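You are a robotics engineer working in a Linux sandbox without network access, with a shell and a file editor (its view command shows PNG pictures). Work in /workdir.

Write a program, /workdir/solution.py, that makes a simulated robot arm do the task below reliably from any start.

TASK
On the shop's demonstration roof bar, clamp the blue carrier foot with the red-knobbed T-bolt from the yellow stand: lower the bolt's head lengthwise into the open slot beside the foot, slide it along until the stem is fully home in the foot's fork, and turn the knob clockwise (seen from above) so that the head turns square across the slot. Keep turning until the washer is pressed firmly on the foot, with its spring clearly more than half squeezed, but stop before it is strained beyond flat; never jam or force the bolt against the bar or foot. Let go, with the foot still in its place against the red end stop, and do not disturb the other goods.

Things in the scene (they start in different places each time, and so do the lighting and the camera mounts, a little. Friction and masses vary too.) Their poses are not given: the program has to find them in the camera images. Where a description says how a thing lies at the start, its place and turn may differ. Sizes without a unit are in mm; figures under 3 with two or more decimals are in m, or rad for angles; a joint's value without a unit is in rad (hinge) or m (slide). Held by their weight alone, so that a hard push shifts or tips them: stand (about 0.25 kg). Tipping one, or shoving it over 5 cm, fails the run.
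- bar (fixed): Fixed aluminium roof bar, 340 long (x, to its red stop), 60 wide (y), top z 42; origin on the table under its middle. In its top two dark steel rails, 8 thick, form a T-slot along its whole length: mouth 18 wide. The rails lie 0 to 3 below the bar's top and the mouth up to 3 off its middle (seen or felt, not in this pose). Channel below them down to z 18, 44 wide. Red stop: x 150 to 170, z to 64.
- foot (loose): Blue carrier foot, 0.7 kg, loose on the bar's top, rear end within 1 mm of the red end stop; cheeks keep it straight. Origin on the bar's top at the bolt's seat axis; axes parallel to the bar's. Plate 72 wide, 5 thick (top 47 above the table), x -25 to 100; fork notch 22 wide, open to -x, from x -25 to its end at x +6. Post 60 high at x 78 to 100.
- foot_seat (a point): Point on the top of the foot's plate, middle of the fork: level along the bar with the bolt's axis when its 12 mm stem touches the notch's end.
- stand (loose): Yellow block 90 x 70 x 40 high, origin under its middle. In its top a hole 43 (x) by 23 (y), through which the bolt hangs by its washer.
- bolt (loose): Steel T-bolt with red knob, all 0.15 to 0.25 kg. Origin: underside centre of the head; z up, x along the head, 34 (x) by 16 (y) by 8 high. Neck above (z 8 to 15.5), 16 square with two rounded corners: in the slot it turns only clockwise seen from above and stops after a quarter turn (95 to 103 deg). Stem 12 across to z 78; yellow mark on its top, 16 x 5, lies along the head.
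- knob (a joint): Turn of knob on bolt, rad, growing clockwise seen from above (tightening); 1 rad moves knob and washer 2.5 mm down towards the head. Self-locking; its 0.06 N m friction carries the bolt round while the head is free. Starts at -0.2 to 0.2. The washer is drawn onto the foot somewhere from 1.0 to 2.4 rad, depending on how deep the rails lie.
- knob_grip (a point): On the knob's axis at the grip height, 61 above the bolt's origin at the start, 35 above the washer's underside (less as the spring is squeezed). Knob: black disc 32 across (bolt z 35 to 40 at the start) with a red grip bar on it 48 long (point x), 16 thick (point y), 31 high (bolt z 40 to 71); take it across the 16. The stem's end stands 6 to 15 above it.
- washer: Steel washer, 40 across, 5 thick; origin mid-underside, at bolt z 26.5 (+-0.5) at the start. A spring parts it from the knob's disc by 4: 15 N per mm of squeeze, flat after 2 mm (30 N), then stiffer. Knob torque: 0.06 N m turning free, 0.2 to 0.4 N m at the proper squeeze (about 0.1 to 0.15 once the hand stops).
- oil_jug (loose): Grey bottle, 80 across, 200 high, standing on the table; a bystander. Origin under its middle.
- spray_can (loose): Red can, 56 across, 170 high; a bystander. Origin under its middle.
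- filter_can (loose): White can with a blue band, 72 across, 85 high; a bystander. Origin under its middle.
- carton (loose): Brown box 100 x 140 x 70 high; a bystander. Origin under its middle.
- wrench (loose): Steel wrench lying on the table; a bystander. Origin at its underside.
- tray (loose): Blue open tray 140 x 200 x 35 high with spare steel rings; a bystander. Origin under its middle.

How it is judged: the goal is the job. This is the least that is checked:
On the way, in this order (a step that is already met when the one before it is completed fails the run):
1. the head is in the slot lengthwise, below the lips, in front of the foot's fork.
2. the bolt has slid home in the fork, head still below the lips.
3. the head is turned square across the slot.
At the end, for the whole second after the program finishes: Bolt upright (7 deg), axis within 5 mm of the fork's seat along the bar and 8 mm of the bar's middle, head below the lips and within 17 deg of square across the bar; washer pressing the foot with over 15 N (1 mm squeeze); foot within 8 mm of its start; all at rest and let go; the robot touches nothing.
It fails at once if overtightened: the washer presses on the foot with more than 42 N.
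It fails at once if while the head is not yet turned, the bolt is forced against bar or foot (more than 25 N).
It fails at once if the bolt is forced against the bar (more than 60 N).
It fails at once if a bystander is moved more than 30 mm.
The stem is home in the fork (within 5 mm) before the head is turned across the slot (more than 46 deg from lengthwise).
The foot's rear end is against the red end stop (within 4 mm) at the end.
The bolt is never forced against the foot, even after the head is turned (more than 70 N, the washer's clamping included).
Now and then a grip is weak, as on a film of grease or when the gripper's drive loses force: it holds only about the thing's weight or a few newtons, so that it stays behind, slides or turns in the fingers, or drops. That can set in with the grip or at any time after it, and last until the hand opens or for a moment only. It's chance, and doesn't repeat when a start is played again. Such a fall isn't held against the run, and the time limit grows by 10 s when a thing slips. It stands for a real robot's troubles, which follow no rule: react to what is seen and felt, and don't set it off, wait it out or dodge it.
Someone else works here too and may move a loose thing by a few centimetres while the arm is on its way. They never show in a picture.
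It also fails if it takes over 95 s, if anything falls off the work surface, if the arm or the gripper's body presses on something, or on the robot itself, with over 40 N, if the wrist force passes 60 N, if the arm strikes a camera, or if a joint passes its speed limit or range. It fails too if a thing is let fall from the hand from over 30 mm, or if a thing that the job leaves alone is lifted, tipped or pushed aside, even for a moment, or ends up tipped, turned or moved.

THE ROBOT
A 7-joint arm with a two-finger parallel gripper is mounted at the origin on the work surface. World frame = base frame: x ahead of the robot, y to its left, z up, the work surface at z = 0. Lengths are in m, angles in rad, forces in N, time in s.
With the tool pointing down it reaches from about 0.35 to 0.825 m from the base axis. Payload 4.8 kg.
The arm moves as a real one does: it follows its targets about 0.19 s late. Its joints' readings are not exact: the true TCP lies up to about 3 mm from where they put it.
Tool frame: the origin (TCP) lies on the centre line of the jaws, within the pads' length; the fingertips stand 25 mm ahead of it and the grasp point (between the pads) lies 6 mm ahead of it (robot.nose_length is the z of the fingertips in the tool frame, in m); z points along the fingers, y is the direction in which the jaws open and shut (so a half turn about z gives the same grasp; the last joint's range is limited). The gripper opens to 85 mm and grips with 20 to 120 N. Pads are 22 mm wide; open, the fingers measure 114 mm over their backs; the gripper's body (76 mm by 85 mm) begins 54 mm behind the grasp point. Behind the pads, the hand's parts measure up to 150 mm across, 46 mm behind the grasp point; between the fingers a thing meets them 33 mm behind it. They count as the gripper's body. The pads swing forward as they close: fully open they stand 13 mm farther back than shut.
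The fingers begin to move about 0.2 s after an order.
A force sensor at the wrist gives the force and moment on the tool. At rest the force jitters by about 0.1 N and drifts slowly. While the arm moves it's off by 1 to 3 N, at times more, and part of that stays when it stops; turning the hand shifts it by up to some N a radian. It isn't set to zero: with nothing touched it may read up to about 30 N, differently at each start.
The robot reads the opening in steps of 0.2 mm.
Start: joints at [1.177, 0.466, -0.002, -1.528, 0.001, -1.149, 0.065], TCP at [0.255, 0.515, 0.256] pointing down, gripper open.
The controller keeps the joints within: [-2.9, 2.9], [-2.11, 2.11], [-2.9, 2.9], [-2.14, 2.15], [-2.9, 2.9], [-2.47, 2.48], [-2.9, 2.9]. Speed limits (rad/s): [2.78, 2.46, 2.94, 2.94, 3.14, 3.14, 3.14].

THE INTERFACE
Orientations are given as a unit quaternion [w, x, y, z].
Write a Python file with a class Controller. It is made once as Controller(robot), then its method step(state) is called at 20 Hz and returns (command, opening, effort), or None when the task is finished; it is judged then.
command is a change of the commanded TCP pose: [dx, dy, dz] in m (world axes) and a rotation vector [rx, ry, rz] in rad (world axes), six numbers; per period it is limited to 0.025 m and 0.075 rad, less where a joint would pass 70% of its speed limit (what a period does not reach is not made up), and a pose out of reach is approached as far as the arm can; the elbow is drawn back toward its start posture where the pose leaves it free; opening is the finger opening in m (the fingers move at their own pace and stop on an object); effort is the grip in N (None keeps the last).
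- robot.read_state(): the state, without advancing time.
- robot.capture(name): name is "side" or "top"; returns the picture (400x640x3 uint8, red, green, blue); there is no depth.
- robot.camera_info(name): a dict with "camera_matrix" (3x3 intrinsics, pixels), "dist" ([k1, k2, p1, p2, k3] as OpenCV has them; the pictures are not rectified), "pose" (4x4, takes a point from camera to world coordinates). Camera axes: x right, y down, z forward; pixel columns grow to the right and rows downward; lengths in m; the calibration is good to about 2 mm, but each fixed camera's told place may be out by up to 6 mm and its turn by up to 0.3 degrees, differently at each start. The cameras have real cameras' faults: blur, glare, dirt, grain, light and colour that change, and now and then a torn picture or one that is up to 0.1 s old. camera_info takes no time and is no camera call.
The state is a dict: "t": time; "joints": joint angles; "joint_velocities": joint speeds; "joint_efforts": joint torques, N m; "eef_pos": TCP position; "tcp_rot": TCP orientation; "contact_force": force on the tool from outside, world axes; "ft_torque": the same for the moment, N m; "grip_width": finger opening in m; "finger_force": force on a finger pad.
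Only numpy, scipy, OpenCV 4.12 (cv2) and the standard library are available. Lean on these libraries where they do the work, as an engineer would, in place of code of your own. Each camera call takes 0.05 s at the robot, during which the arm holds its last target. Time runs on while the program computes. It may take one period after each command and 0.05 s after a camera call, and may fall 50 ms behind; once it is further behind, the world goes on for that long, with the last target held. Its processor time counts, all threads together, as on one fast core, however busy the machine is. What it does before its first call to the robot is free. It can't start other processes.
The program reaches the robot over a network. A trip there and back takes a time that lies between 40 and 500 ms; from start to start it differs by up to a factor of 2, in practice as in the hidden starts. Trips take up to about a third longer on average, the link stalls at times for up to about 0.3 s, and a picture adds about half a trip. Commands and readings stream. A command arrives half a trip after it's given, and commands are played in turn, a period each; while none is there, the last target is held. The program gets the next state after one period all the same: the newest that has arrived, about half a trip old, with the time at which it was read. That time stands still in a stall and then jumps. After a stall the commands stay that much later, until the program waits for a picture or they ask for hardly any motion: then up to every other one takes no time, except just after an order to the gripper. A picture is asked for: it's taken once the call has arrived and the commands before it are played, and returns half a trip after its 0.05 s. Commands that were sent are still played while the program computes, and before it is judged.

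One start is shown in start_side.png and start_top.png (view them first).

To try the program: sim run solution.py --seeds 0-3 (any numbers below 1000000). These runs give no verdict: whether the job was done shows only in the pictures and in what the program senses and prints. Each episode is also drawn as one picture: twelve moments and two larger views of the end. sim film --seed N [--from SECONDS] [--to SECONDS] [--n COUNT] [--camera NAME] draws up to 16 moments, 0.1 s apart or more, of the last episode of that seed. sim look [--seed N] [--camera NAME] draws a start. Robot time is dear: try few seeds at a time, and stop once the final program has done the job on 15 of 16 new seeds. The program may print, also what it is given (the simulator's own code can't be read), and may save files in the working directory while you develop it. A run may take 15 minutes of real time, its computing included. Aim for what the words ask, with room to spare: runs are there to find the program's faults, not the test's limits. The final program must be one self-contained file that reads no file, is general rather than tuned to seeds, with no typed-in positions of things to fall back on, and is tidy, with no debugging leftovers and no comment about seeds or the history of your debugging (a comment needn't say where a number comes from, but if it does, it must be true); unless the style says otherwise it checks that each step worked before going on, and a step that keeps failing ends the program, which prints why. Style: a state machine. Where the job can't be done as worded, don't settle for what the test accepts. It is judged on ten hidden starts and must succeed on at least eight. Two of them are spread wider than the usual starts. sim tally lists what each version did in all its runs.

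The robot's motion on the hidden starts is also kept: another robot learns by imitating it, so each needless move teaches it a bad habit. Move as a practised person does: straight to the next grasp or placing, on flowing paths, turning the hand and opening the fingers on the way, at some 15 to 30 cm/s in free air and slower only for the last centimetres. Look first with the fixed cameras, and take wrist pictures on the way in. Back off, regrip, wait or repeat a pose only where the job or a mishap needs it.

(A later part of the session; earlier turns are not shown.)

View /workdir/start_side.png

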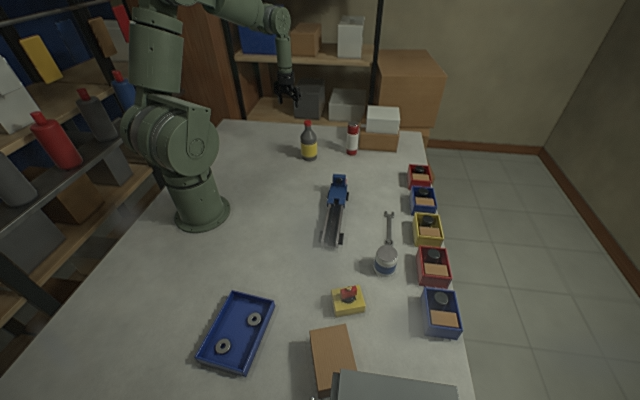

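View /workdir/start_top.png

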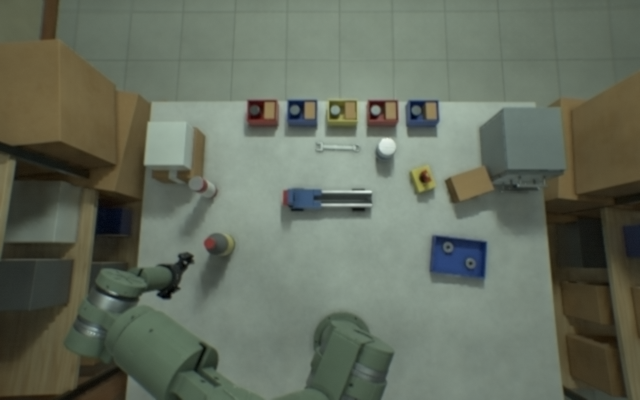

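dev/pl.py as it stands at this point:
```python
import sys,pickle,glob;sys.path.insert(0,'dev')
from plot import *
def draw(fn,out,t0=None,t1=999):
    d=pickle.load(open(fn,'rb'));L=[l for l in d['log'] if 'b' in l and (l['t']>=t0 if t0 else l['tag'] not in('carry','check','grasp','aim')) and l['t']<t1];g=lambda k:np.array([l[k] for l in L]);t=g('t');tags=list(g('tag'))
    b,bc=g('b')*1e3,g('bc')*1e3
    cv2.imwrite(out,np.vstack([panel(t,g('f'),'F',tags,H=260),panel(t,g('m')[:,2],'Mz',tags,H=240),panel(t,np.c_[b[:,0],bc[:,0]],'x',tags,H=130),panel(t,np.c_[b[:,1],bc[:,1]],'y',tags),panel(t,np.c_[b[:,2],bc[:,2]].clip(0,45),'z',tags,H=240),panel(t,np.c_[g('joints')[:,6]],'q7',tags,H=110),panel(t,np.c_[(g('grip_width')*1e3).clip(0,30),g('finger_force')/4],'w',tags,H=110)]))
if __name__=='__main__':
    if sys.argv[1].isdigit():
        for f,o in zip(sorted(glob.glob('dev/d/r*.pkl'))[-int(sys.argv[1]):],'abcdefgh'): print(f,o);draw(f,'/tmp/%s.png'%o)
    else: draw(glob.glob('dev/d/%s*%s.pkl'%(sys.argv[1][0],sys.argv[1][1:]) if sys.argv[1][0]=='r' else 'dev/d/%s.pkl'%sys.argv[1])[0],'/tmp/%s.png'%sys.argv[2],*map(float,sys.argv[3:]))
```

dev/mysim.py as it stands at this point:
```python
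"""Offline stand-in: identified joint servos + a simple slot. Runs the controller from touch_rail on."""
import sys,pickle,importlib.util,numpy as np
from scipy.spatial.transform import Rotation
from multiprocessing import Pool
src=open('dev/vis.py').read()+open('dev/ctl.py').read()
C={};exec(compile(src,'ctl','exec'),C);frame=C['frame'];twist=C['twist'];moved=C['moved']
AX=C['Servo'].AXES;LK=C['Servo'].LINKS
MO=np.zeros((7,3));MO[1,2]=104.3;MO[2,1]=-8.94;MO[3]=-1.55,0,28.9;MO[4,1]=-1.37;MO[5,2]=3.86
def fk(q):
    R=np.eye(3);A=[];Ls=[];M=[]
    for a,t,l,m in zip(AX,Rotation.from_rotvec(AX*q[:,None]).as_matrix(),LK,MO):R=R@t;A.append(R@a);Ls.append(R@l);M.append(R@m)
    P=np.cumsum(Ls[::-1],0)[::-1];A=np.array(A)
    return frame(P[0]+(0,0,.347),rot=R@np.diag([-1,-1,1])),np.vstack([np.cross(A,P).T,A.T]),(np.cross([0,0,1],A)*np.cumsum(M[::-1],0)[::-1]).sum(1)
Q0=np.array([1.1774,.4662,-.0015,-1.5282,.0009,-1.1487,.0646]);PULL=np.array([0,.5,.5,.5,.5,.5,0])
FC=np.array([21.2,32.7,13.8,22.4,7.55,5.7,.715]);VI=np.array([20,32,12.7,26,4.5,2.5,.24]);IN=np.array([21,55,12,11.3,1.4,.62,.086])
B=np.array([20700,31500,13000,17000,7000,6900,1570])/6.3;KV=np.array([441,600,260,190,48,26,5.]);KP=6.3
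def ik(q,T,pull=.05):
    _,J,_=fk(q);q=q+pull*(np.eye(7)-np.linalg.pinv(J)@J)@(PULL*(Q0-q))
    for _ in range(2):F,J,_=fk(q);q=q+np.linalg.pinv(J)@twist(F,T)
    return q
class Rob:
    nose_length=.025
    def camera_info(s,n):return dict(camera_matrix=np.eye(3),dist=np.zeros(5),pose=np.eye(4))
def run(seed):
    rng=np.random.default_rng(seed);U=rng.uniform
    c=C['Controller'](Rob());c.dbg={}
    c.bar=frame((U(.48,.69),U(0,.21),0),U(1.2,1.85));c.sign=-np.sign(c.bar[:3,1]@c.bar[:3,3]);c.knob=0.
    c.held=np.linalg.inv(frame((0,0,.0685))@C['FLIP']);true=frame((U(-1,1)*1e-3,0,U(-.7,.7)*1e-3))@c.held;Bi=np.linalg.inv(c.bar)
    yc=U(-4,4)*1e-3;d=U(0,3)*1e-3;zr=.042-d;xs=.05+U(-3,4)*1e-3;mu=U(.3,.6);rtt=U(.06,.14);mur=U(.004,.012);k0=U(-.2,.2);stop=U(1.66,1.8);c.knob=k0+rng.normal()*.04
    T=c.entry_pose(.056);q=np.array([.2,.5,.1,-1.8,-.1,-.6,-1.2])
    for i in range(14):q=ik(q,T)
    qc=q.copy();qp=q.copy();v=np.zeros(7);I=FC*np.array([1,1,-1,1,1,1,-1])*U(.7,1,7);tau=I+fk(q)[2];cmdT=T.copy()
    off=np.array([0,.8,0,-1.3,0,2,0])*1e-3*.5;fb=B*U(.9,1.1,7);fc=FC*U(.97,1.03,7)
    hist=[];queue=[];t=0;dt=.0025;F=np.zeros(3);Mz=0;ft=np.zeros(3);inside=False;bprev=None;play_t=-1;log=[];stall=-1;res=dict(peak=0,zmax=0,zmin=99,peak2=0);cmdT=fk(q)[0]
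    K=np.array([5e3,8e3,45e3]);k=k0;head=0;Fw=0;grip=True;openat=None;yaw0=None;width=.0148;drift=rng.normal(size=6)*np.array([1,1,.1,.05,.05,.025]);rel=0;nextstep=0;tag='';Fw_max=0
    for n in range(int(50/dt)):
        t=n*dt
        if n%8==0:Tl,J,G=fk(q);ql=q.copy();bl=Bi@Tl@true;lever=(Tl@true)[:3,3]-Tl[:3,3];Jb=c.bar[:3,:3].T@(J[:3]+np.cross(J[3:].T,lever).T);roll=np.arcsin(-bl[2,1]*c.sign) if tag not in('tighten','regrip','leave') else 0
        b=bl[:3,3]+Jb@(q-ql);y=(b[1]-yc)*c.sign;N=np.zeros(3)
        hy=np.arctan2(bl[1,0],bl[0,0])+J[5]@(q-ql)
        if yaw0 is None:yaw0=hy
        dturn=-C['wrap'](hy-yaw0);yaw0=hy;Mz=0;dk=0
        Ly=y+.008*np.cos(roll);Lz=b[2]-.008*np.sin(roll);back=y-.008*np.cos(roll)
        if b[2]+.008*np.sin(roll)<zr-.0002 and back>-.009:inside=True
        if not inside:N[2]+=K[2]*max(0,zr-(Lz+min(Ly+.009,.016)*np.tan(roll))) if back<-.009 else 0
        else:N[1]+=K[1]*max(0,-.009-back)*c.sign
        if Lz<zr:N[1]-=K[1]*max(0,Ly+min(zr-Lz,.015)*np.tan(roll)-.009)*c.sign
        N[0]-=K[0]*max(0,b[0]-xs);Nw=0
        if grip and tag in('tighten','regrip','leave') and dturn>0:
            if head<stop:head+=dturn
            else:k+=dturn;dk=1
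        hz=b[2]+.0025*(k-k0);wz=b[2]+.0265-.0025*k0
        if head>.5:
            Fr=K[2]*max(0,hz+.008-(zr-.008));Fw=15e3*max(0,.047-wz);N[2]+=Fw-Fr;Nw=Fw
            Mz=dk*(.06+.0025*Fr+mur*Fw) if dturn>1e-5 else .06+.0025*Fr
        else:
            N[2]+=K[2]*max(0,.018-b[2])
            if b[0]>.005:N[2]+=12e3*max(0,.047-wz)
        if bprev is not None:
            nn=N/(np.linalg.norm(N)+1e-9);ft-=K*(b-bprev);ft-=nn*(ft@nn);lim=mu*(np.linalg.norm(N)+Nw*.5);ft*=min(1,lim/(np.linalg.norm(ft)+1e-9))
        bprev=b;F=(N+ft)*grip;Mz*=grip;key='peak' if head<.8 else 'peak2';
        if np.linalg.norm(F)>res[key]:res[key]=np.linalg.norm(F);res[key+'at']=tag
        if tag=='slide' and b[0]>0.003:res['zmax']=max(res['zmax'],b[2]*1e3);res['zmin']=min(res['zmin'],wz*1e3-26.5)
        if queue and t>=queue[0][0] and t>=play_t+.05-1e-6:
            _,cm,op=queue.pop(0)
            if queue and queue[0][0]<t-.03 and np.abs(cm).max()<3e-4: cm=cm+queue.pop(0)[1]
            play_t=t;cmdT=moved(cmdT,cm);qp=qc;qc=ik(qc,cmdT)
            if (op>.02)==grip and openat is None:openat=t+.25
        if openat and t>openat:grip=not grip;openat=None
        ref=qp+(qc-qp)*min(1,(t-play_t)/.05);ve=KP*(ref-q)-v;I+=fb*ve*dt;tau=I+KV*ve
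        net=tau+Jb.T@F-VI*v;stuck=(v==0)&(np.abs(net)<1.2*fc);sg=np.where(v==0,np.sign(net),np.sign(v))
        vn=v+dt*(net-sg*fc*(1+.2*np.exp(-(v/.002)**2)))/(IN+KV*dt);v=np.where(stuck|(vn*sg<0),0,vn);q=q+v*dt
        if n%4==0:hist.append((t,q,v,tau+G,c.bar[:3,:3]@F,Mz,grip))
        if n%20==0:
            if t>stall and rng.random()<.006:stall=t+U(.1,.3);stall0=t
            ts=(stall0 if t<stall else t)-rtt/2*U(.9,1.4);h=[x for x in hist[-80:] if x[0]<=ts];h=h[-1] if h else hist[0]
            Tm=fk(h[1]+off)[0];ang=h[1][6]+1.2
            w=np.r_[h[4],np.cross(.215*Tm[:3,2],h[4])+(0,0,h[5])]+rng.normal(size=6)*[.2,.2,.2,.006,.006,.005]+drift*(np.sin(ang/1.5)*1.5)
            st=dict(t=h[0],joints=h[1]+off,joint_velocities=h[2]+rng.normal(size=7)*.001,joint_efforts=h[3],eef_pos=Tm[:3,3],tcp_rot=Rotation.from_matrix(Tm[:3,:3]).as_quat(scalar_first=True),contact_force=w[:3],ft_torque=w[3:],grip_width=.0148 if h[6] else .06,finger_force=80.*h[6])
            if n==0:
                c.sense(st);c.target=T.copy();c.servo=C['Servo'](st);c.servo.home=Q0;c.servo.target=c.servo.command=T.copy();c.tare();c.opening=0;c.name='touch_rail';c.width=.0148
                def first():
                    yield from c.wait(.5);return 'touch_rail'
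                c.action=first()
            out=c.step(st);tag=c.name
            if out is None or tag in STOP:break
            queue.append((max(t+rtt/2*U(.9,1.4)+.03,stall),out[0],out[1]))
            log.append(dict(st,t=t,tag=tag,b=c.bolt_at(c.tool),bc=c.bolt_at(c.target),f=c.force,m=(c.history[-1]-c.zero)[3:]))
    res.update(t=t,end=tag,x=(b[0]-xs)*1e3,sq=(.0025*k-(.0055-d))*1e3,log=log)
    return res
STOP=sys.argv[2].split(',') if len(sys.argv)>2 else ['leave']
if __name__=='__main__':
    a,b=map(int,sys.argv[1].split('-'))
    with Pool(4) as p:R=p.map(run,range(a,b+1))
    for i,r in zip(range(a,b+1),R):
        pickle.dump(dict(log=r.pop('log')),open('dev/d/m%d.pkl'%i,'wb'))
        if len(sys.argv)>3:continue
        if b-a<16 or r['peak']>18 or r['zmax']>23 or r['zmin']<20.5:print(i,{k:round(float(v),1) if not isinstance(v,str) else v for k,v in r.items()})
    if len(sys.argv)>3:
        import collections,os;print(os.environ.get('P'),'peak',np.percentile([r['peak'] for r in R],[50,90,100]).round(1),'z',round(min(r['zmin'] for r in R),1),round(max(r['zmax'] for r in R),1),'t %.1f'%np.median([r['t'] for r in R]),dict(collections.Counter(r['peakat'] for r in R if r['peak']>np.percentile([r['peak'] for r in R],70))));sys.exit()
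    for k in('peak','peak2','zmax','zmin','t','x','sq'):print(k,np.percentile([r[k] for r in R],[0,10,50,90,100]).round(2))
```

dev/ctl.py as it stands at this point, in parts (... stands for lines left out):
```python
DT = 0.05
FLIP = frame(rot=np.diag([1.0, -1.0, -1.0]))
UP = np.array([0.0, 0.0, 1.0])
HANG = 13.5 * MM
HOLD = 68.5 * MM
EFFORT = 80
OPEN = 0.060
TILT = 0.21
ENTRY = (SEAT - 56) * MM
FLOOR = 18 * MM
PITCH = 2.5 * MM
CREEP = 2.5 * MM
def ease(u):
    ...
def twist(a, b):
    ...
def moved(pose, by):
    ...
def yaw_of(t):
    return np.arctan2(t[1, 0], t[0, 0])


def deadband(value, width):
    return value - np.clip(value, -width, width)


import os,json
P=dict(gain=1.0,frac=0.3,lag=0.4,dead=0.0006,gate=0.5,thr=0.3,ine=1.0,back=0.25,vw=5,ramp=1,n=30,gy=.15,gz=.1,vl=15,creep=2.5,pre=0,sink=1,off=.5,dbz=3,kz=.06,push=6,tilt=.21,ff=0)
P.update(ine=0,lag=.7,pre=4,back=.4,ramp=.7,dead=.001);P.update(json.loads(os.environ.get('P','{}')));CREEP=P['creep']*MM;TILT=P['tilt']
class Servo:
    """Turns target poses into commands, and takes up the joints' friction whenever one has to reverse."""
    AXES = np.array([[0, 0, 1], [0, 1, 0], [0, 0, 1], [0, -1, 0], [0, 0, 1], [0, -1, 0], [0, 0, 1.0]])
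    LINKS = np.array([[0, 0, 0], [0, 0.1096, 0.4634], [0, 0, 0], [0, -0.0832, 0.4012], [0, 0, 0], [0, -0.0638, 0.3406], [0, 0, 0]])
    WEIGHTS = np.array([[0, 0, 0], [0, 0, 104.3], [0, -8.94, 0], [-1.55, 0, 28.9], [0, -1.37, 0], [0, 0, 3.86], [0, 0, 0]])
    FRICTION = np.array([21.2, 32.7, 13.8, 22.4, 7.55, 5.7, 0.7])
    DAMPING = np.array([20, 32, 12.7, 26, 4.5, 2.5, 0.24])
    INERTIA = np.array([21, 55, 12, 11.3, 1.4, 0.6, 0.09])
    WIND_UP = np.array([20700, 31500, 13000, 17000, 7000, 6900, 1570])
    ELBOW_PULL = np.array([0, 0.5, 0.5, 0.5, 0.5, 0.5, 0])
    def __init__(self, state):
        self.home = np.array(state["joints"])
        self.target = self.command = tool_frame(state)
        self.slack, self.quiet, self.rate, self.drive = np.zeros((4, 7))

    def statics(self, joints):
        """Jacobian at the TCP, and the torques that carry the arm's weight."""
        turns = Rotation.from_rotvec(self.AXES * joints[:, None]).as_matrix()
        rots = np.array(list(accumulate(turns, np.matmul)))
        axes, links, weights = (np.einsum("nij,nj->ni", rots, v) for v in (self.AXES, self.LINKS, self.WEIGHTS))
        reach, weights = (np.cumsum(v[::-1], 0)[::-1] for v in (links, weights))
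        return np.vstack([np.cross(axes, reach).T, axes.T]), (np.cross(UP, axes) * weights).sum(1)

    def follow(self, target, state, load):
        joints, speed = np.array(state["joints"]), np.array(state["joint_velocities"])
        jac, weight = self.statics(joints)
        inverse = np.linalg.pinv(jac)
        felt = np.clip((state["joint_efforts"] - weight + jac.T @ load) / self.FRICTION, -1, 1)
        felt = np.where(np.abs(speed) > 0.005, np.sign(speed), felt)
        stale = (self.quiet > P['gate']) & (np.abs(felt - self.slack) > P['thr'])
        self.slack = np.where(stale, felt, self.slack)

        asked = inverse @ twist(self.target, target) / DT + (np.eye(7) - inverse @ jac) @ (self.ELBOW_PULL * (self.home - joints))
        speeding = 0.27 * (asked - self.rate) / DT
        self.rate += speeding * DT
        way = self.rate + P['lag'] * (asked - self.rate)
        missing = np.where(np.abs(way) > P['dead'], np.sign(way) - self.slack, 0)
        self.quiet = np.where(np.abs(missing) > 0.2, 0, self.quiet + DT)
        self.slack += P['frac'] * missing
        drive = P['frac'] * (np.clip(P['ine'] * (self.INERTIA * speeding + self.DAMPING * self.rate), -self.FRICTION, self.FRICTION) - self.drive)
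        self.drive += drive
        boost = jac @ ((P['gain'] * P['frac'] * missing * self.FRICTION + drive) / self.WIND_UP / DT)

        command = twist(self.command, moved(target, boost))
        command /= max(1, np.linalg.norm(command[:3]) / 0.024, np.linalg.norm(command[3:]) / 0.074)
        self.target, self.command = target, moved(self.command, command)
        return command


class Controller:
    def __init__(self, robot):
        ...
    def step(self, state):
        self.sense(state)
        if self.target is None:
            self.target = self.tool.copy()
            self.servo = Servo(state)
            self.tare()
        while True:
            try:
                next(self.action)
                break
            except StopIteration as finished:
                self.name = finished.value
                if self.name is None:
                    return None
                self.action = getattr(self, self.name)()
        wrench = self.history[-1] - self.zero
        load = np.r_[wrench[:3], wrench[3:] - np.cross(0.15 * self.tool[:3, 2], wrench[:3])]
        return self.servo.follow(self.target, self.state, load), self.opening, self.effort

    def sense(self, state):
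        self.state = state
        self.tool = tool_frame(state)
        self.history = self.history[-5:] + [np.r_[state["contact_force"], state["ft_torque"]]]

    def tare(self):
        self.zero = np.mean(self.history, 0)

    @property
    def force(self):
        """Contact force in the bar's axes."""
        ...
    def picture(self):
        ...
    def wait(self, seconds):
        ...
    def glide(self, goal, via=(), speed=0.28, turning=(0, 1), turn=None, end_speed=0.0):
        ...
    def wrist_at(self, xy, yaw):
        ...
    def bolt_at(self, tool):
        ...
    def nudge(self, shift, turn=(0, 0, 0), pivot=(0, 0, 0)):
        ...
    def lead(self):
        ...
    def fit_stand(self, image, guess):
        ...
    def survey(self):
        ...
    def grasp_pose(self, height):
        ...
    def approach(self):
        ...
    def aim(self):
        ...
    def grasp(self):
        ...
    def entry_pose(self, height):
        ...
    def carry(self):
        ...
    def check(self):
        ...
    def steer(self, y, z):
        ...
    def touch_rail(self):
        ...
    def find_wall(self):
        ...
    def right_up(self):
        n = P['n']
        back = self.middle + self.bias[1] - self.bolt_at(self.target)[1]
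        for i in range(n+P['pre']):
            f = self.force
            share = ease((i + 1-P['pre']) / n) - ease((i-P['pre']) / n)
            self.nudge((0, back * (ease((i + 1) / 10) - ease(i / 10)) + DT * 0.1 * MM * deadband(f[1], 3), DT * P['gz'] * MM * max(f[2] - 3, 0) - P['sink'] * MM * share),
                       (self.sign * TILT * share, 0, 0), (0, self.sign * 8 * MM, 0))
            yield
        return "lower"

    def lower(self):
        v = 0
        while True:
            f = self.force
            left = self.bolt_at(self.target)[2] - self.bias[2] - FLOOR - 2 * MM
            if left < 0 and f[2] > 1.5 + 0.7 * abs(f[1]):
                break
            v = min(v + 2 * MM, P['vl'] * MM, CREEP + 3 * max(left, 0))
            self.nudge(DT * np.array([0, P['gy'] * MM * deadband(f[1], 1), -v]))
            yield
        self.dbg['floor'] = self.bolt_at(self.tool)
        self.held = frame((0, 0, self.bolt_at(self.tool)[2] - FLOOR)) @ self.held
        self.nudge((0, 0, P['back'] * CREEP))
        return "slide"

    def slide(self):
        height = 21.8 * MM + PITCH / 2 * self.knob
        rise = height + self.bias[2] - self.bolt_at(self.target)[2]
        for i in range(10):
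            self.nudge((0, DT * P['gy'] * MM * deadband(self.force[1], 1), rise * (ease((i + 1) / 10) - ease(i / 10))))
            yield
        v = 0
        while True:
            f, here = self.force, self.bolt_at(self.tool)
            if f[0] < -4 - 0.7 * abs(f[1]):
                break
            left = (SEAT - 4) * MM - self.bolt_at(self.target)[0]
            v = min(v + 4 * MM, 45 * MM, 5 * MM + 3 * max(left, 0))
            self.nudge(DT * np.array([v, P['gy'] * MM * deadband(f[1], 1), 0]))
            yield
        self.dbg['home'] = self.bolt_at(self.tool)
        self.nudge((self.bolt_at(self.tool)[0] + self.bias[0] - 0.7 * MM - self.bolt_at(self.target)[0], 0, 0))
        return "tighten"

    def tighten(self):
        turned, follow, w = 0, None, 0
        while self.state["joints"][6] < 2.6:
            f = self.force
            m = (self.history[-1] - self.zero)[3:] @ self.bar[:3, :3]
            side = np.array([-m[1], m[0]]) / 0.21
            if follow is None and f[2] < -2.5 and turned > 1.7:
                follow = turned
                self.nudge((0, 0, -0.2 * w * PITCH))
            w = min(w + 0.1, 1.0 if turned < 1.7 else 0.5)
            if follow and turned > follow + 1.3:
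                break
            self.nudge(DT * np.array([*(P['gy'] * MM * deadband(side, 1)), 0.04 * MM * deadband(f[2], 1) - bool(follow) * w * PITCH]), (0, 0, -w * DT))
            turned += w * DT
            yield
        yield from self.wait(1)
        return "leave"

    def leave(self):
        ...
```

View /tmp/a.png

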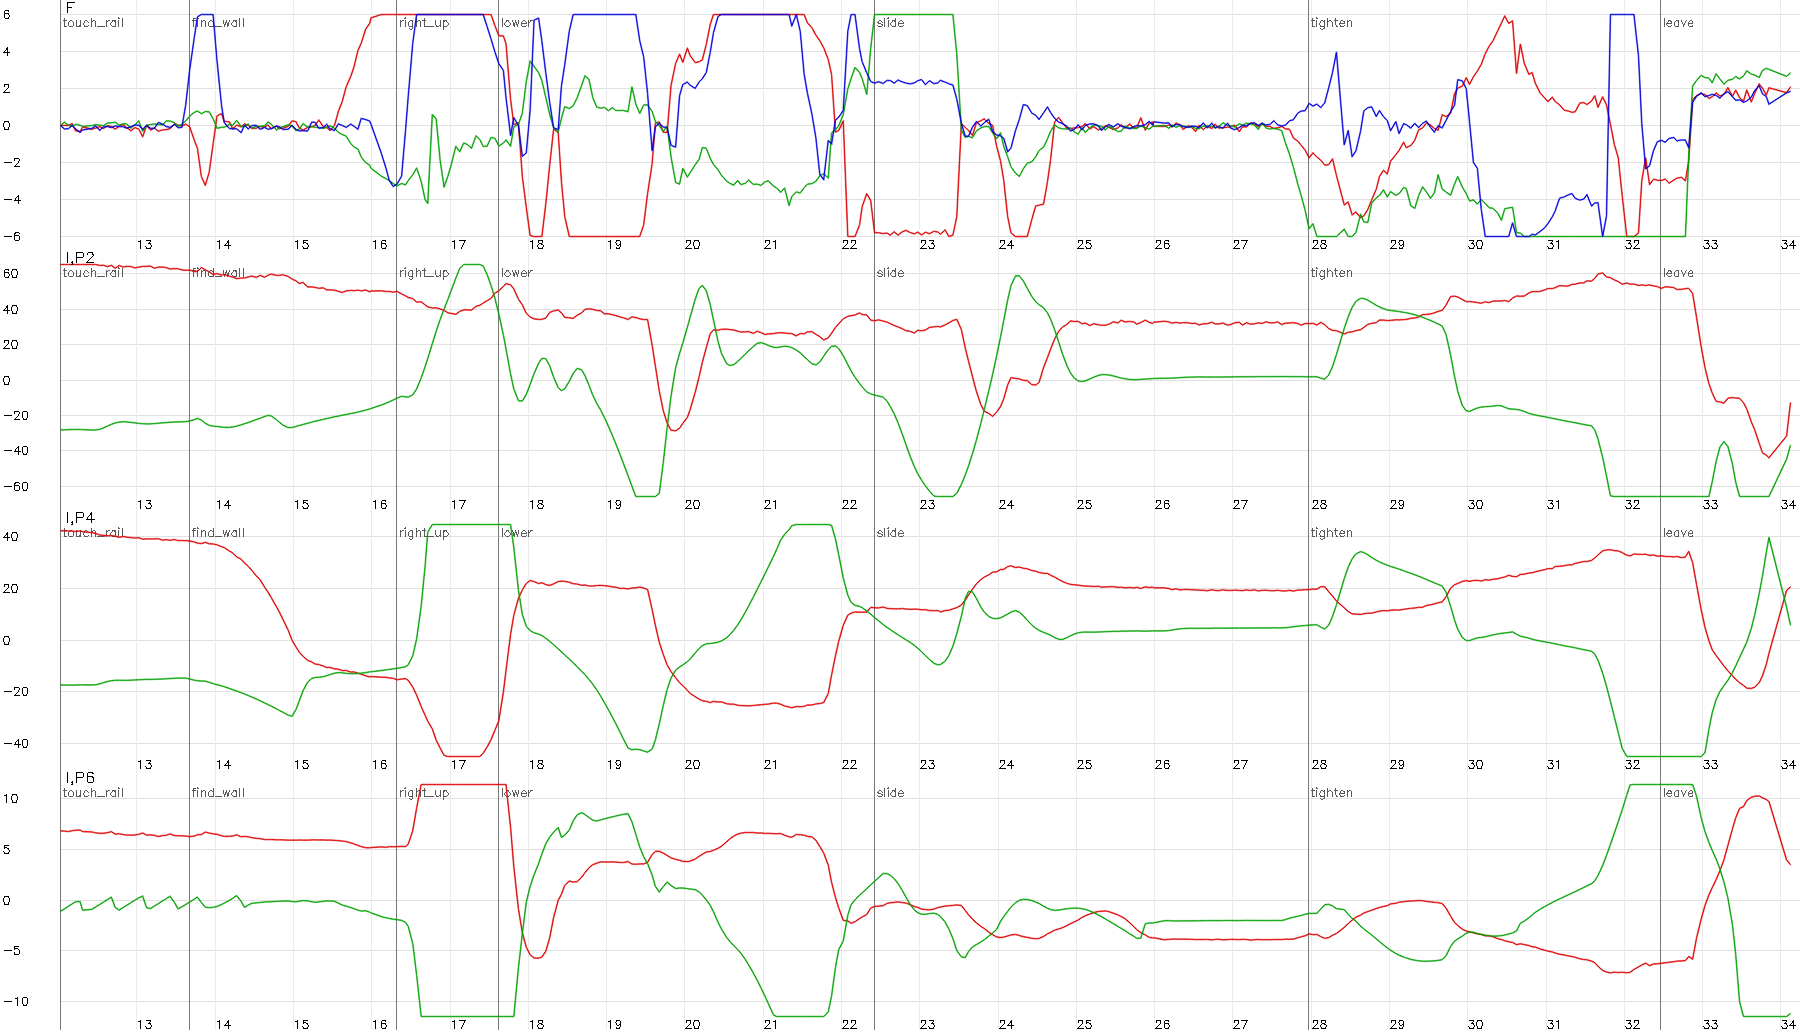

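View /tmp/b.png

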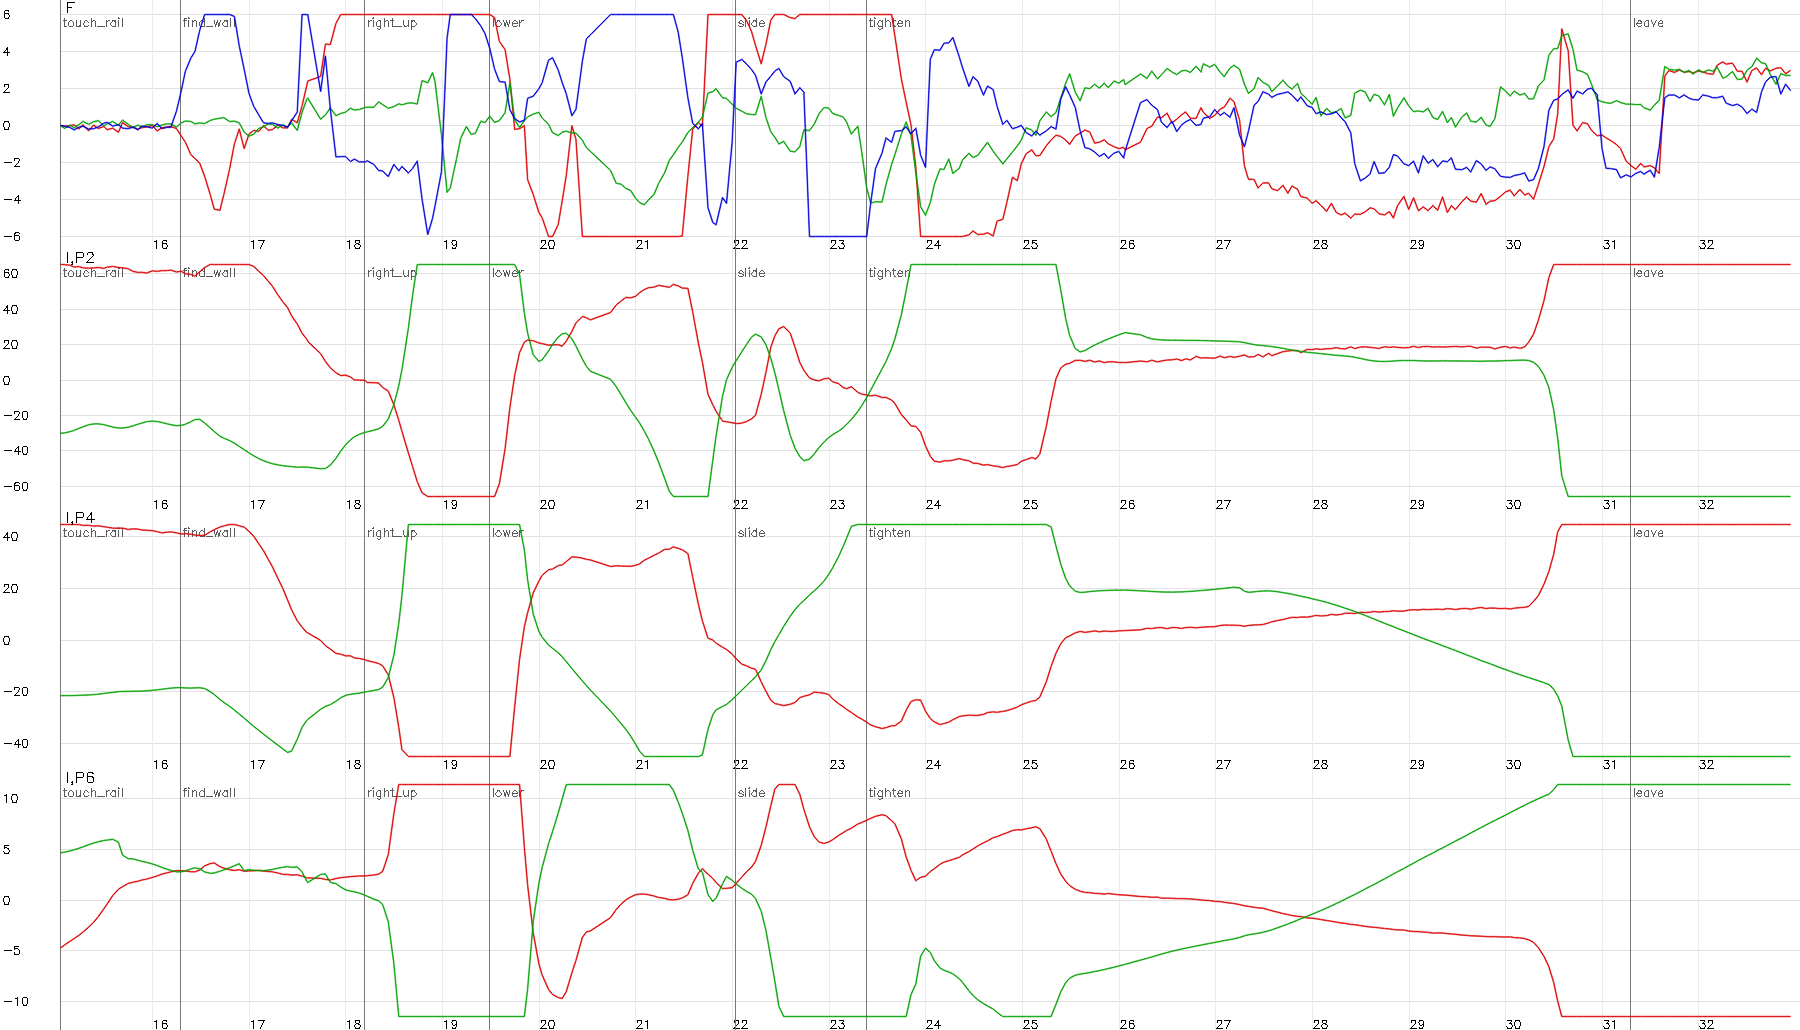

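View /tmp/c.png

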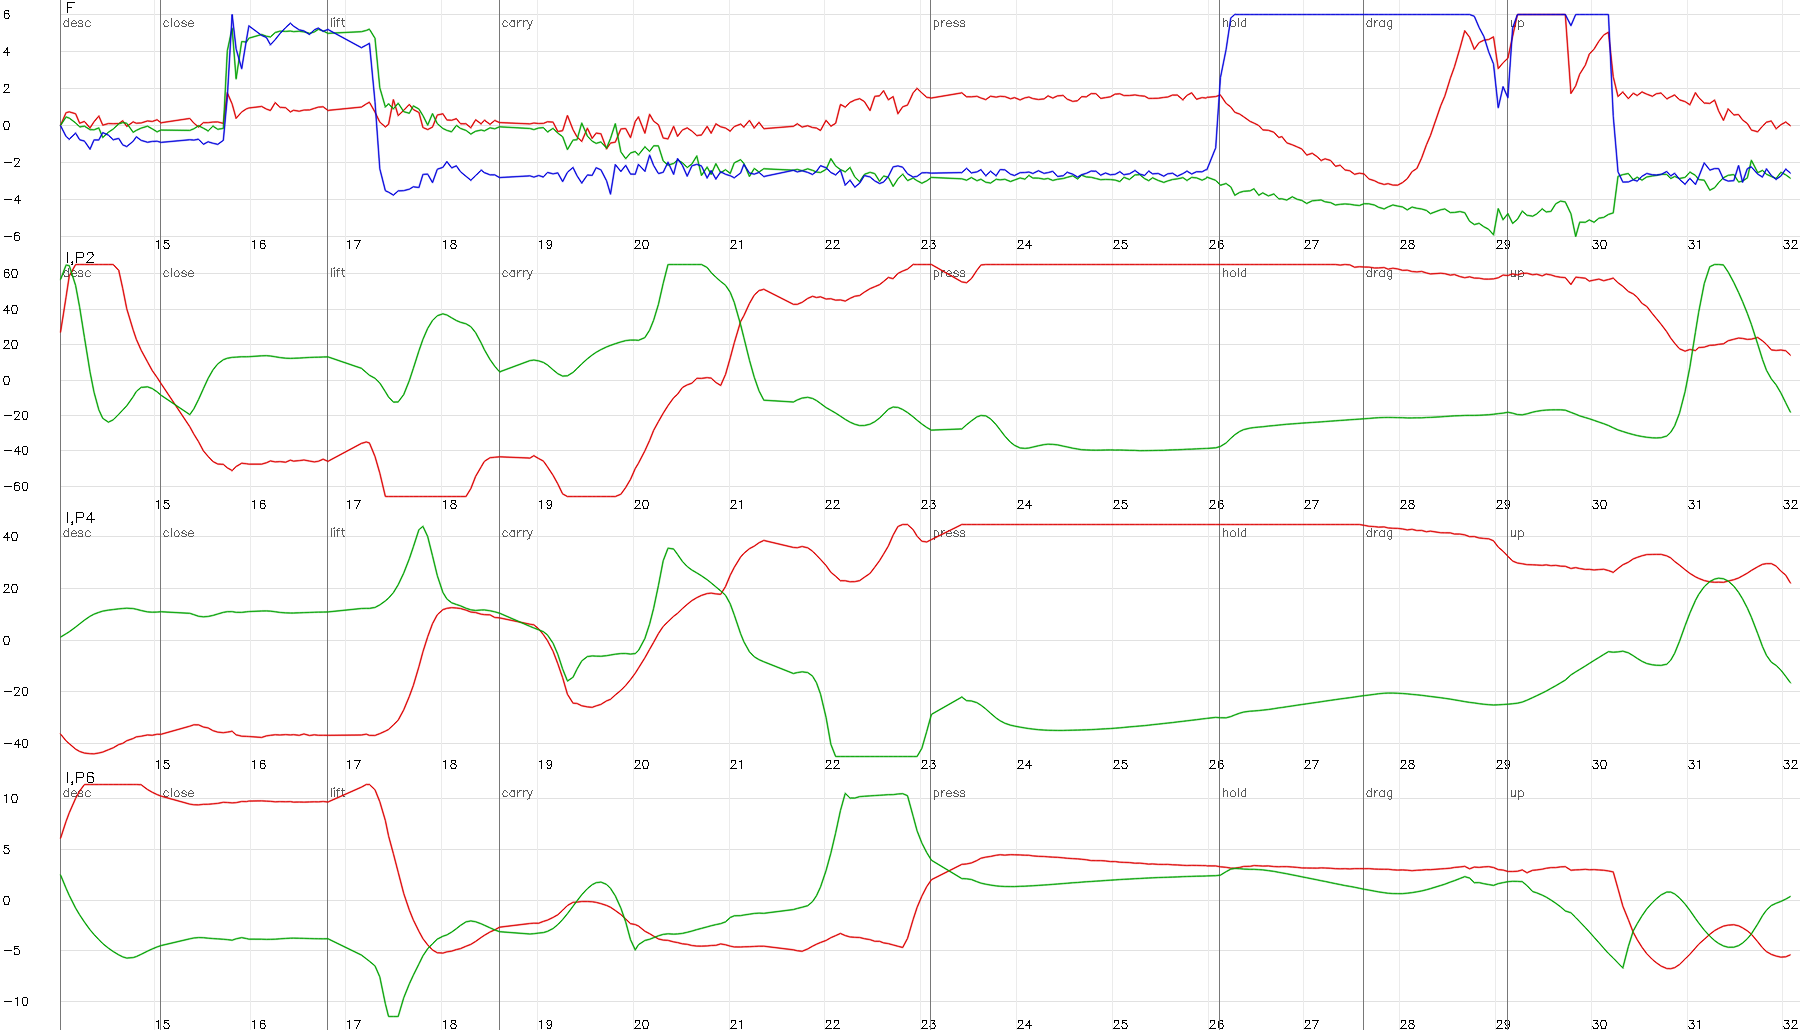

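```bash
cd /workdir; python3 - <<'E'
s=open('dev/mysim.py').read()
s=s.replace("B=np.array([20700,31500,13000,17000,7000,6900,1570])/6.3;KV=np.array([441,600,260,190,48,26,5.]);KP=6.3","B=np.array([4700,8000,4000,3850,1560,1400,250.]);KV=np.array([441,620,190,180,37,22,3.])")
s=s.replace("ref=qp+(qc-qp)*min(1,(t-play_t)/.05);ve=KP*(ref-q)-v;I+=fb*ve*dt;tau=I+KV*ve","rv=(qp+(qc-qp)*min(1,(t-play_t)/.05)-ref)/.15;ref=ref+rv*dt;ve=ref-q;I+=4.1*fb*ve*dt*(np.linalg.norm(F)<thr and Mz==0);tau=I+fb*ve+KV*(.5*rv-v)")
s=s.replace("qc=q.copy();","ref=q.copy();thr=U(.1,1.5);qc=q.copy();").replace("np.exp(-(v/.002)**2)","np.exp(-(v/.001)**2)").replace("*.7,.7)","*.7,.7)").replace("U(-.7,.7)*1e-3","U(-.4,.4)*1e-3")
s=s.replace("b[0]>.005","b[0]>.007").replace("b[0]>0.003","b[0]>0.006")
open('dev/mysim.py','w').write(s)

s=open('dev/ctl.py').read()
a=s.index('import os,json');b=s.index('class Servo')
s=s[:a]+'''import os,json
P=dict(gain=1.0,lag=0.7,dead=0.001,gate=0.6,thr=0.35,back=0.4,vw=5,ramp=.7,n=30,gy=.15,gz=.1,vl=15,creep=2.5,pre=4,sink=1,off=.5,dbz=3,kz=.06,push=6,tilt=.21,late=3,touch=1.2,lead=0.0,ki=0.,nb=10,rate=.18,settle=0,kh=0)
P.update(json.loads(os.environ.get('P','{}')));CREEP=P['creep']*MM;TILT=P['tilt']
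'''+s[b:]
s=s.replace('''    DAMPING = np.array([20, 32, 12.7, 26, 4.5, 2.5, 0.24])
    INERTIA = np.array([21, 55, 12, 11.3, 1.4, 0.6, 0.09])
    WIND_UP = np.array([20700, 31500, 13000, 17000, 7000, 6900, 1570])
''','''    STIFFNESS = np.array([4700, 8000, 4000, 3850, 1560, 1400, 250])
''')
s=s.replace("self.slack, self.quiet, self.rate, self.drive = np.zeros((4, 7))","self.way, self.owed, self.quiet, self.rate, self.last = np.zeros((5, 7))\n        self.sent = [np.zeros(7)] * P['late']\n        self.touching = False\n        self.trail = []\n        self.help = np.zeros(7)")
a=s.index('    def follow');b=s.index('        command = twist(self.command')
s=s[:a]+'''    def follow(self, target, state, load, touching):
        joints, speed = np.array(state["joints"]), np.array(state["joint_velocities"])
        jac, weight = self.statics(joints)
        inverse = np.linalg.pinv(jac)
        felt = np.clip((state["joint_efforts"] - weight + jac.T @ load) / self.FRICTION, -1, 1)
        felt = np.where(np.abs(speed) > 0.005, np.sign(speed), felt)
        stale = (self.quiet > P['gate']) & (np.abs(felt - self.way) > P['thr'])
        self.way = np.where(stale, felt, self.way)

        asked = inverse @ twist(self.target, target) / DT + (np.eye(7) - inverse @ jac) @ (self.ELBOW_PULL * (self.home - joints))
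        self.rate += 0.27 * (asked - self.rate)
        way = self.rate + P['lag'] * (asked - self.rate)
        change = np.where(np.abs(way) > P['dead'], np.sign(way) - self.way, 0)
        self.quiet = np.where(np.abs(change) > 0.2, 0, self.quiet + DT)
        self.way += change
        if touching != self.touching:
            self.owed += (1 if touching else -1) * P['rate'] * sum(self.sent)
            if not touching:
                self.owed[self.owed * self.sent[-1] < 0] = 0
        self.touching = touching
        self.owed += change - (0 if touching else P['rate'] * self.sent[-1])
        self.owed = np.clip(self.owed, self.way - 1, self.way + 1)
        self.sent = self.sent[1:] + [self.owed.copy()]
        boost = jac @ (P['gain'] * (self.owed + P['lead'] * (self.owed - self.sent[-2])) * self.FRICTION / self.STIFFNESS)

'''+s[b:]
s=s.replace("self.state, load), self.opening","self.state, load, self.touching()), self.opening")
s=s.replace('''    def tare(self):''','''    def touching(self):
        return self.name in ("tighten",) or self.name in ("touch_rail", "find_wall", "right_up", "lower", "slide") and self.tared and np.linalg.norm(self.force) > P['touch']

    def tare(self):
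        self.tared = self.name == "touch_rail"''')
s=s.replace("(ease((i + 1) / 10) - ease(i / 10)) + DT * 0.1","(ease((i + 1) / P['nb']) - ease(i / P['nb'])) + DT * 0.1")
a=s.index('    def lower');b=s.index('    def tighten')
s=s[:a]+'''    def lower(self):
        self.level = 21.7 * MM + PITCH / 2 * self.knob
        v = 0
        while (left := self.bolt_at(self.target)[2] - self.bias[2] - self.level) > 0.05 * MM:
            f = self.force
            v = min(v + 2 * MM, P['vl'] * MM, 2 * MM + 3 * left, left / DT)
            self.nudge(DT * np.array([0, P['gy'] * MM * deadband(f[1], 1), -v]))
            yield
        yield from self.wait(P['settle'])
        self.dbg['low'] = self.bolt_at(self.tool)
        return "slide"

    def slide(self):
        v = 0
        while True:
            f, here = self.force, self.bolt_at(self.tool)
            if f[0] < -4 - 0.7 * abs(f[1]):
                break
            x = self.bolt_at(self.target)[0]
            left = (SEAT - 4) * MM - x
            v = min(v + (1.5 if x < 14 * MM else 4) * MM, (12 if x < 14 * MM else 45) * MM, 5 * MM + 3 * max(left, 0))
            self.nudge(DT * np.array([v, P['gy'] * MM * deadband(f[1], 1), P['kh'] * deadband(self.level - here[2], 0.3 * MM)]))
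            yield
        self.dbg['home'] = self.bolt_at(self.tool)
        self.nudge((self.bolt_at(self.tool)[0] + self.bias[0] - 0.7 * MM - self.bolt_at(self.target)[0], 0, 0))
        return "tighten"

'''+s[b:]
s=s.replace("SEAT - 56","SEAT - 51")
open('dev/ctl.py','w').write(s)
E
export OMP_NUM_THREADS=1
for p in '{}' '{"gain":0}' '{"gain":0.8}' '{"gain":1.15}' '{"lag":0.2}' '{"lag":1}' '{"gate":99}' '{"lead":1}' '{"late":5}' '{"late":2}' '{"rate":0.24}' '{"dead":0.003}' '{"pre":10}' '{"pre":0}' '{"gy":0.05}' '{"gy":0.4}' '{"touch":0.7}' '{"touch":99}' '{"kh":1}' '{"n":40}' '{"vl":8}'; do P=$p python3 dev/mysim.py 0-39 tighten q; done;python3 dev/mysim.py 0-39 tighten | tee /tmp/o; set -- $(grep "^[0-9]" /tmp/o | sed "s/{'peak': //;s/,//" | sort -k2 -n -r | cut -d' ' -f1); python3 dev/pl.py m$1 a;  python3 dev/pl.py m$3 b; echo $1 $3
```

View /tmp/a.png

```text
{} peak [ 12.1  14.9 267.2] z 19.5 24.1 t 12.9 {'right_up': 3, 'find_wall': 5, 'lower': 2, 'slide': 2}
{"gain":0} peak [19.4 22.6 36.5] z 19.4 24.2 t 13.3 {'right_up': 12}
{"gain":0.8} peak [12.2 13.7 16.2] z 19.5 24.9 t 13.2 {'right_up': 7, 'find_wall': 4, 'lower': 1}
{"gain":1.15} peak [ 12.5  23.2 310.9] z 19.4 25.6 t 12.9 {'slide': 3, 'right_up': 6, 'lower': 2, 'find_wall': 1}
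{"lag":0.2} peak [ 12.5  16.5 315.3] z 18.6 23.8 t 12.9 {'slide': 2, 'right_up': 3, 'lower': 6, 'find_wall': 1}
{"lag":1} peak [ 12.   13.7 260.1] z 20.2 23.9 t 13.1 {'right_up': 7, 'find_wall': 4, 'slide': 1}
{"gate":99} peak [14.8 21.  40.7] z 19.5 26.1 t 13.0 {'right_up': 10, 'find_wall': 2}
{"lead":1} peak [11.9 15.2 27.3] z 18.9 26.0 t 12.9 {'slide': 2, 'find_wall': 5, 'right_up': 5}
{"late":5} peak [12.3 19.8 47.8] z 18.2 23.6 t 13.0 {'slide': 3, 'find_wall': 4, 'right_up': 5}
{"late":2} peak [12.  15.  36.2] z 20.1 26.4 t 13.0 {'right_up': 7, 'find_wall': 4, 'lower': 1}
{"rate":0.24} peak [ 11.8  14.1 301.4] z 19.6 23.7 t 12.9 {'slide': 3, 'find_wall': 3, 'right_up': 5, 'lower': 1}
{"dead":0.003} peak [11.9 15.7 34.6] z 17.9 23.8 t 13.0 {'find_wall': 1, 'right_up': 6, 'slide': 2, 'lower': 3}
{"pre":10} peak [12.8 30.8 40.7] z 20.0 24.8 t 13.4 {'right_up': 10, 'find_wall': 2}
{"pre":0} peak [ 14.6  18.4 279.4] z 19.4 34.3 t 12.9 {'right_up': 9, 'slide': 1, 'find_wall': 2}
{"gy":0.05} peak [ 12.1  17.5 264.2] z 19.4 34.1 t 13.0 {'slide': 2, 'find_wall': 5, 'lower': 2, 'right_up': 3}
{"gy":0.4} peak [ 12.4  21.7 249.6] z 18.9 24.4 t 12.9 {'right_up': 2, 'find_wall': 4, 'slide': 4, 'lower': 2}
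{"touch":0.7} peak [ 12.2  23.5 270.2] z 19.0 23.9 t 12.8 {'slide': 4, 'find_wall': 3, 'lower': 2, 'right_up': 3}
{"touch":99} peak [17.5 21.7 27.4] z 19.7 24.2 t 13.4 {'right_up': 12}
{"kh":1} peak [ 11.9  14.9 467.1] z 19.8 30.2 t 12.9 {'right_up': 4, 'slide': 2, 'find_wall': 4, 'lower': 2}
{"n":40} peak [ 12.   28.5 300.1] z 19.7 27.3 t 13.5 {'right_up': 6, 'find_wall': 4, 'slide': 2}
{"vl":8} peak [ 12.4  18.8 263.5] z 18.9 24.6 t 13.5 {'right_up': 3, 'find_wall': 4, 'slide': 3, 'lower': 2}
4 {'peak': 11.9, 'zmax': 22.6, 'zmin': 19.5, 'peak2': 0.0, 'peakat': 'right_up', 't': 12.7, 'end': 'tighten', 'x': 1.0, 'sq': -3.1}
7 {'peak': 12.4, 'zmax': 23.7, 'zmin': 23.2, 'peak2': 0.0, 'peakat': 'right_up', 't': 13.2, 'end': 'tighten', 'x': 1.2, 'sq': -5.7}
13 {'peak': 12.4, 'zmax': 23.0, 'zmin': 21.8, 'peak2': 0.0, 'peakat': 'right_up', 't': 13.3, 'end': 'tighten', 'x': 1.2, 'sq': -3.3}
21 {'peak': 11.4, 'zmax': 24.1, 'zmin': 21.1, 'peak2': 0.0, 'peakat': 'right_up', 't': 13.1, 'end': 'tighten', 'x': 1.2, 'sq': -4.1}
22 {'peak': 11.3, 'zmax': 23.1, 'zmin': 22.1, 'peak2': 0.0, 'peakat': 'right_up', 't': 14.3, 'end': 'tighten', 'x': 0.8, 'sq': -3.4}
24 {'peak': 267.2, 'zmax': 0.0, 'zmin': 99.0, 'peak2': 0.0, 'peakat': 'slide', 't': 10.8, 'end': 'tighten', 'x': -42.4, 'sq': -3.0}
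25 {'peak': 11.0, 'zmax': 23.1, 'zmin': 21.9, 'peak2': 0.0, 'peakat': 'find_wall', 't': 13.8, 'end': 'tighten', 'x': 1.2, 'sq': -2.1}
28 {'peak': 11.1, 'zmax': 23.0, 'zmin': 21.8, 'peak2': 0.0, 'peakat': 'right_up', 't': 14.4, 'end': 'tighten', 'x': 0.9, 'sq': -2.6}
30 {'peak': 40.7, 'zmax': 21.9, 'zmin': 21.4, 'peak2': 0.0, 'peakat': 'find_wall', 't': 12.8, 'end': 'tighten', 'x': 1.3, 'sq': -4.4}
31 {'peak': 31.3, 'zmax': 23.3, 'zmin': 20.9, 'peak2': 0.0, 'peakat': 'right_up', 't': 11.6, 'end': 'tighten', 'x': 1.2, 'sq': -4.9}
33 {'peak': 14.1, 'zmax': 21.7, 'zmin': 20.4, 'peak2': 0.0, 'peakat': 'slide', 't': 13.6, 'end': 'tighten', 'x': 1.0, 'sq': -3.7}
34 {'peak': 18.8, 'zmax': 22.4, 'zmin': 21.4, 'peak2': 0.0, 'peakat': 'find_wall', 't': 14.5, 'end': 'tighten', 'x': 1.3, 'sq': -2.7}
37 {'peak': 11.9, 'zmax': 22.7, 'zmin': 20.4, 'peak2': 0.0, 'peakat': 'right_up', 't': 12.8, 'end': 'tighten', 'x': 1.0, 'sq': -2.4}
peak [  8.29  10.64  12.14  14.9  267.25]
peak2 [0. 0. 0. 0. 0.]
zmax [ 0.   22.02 22.52 23.09 24.05]
zmin [19.53 20.71 21.49 22.15 99.  ]
t [10.75 12.44 12.9  14.17 14.5 ]
x [-42.44   0.91   1.14   1.28   1.3 ]
sq [-5.79 -5.28 -3.67 -2.67 -2.11]
24 31
```

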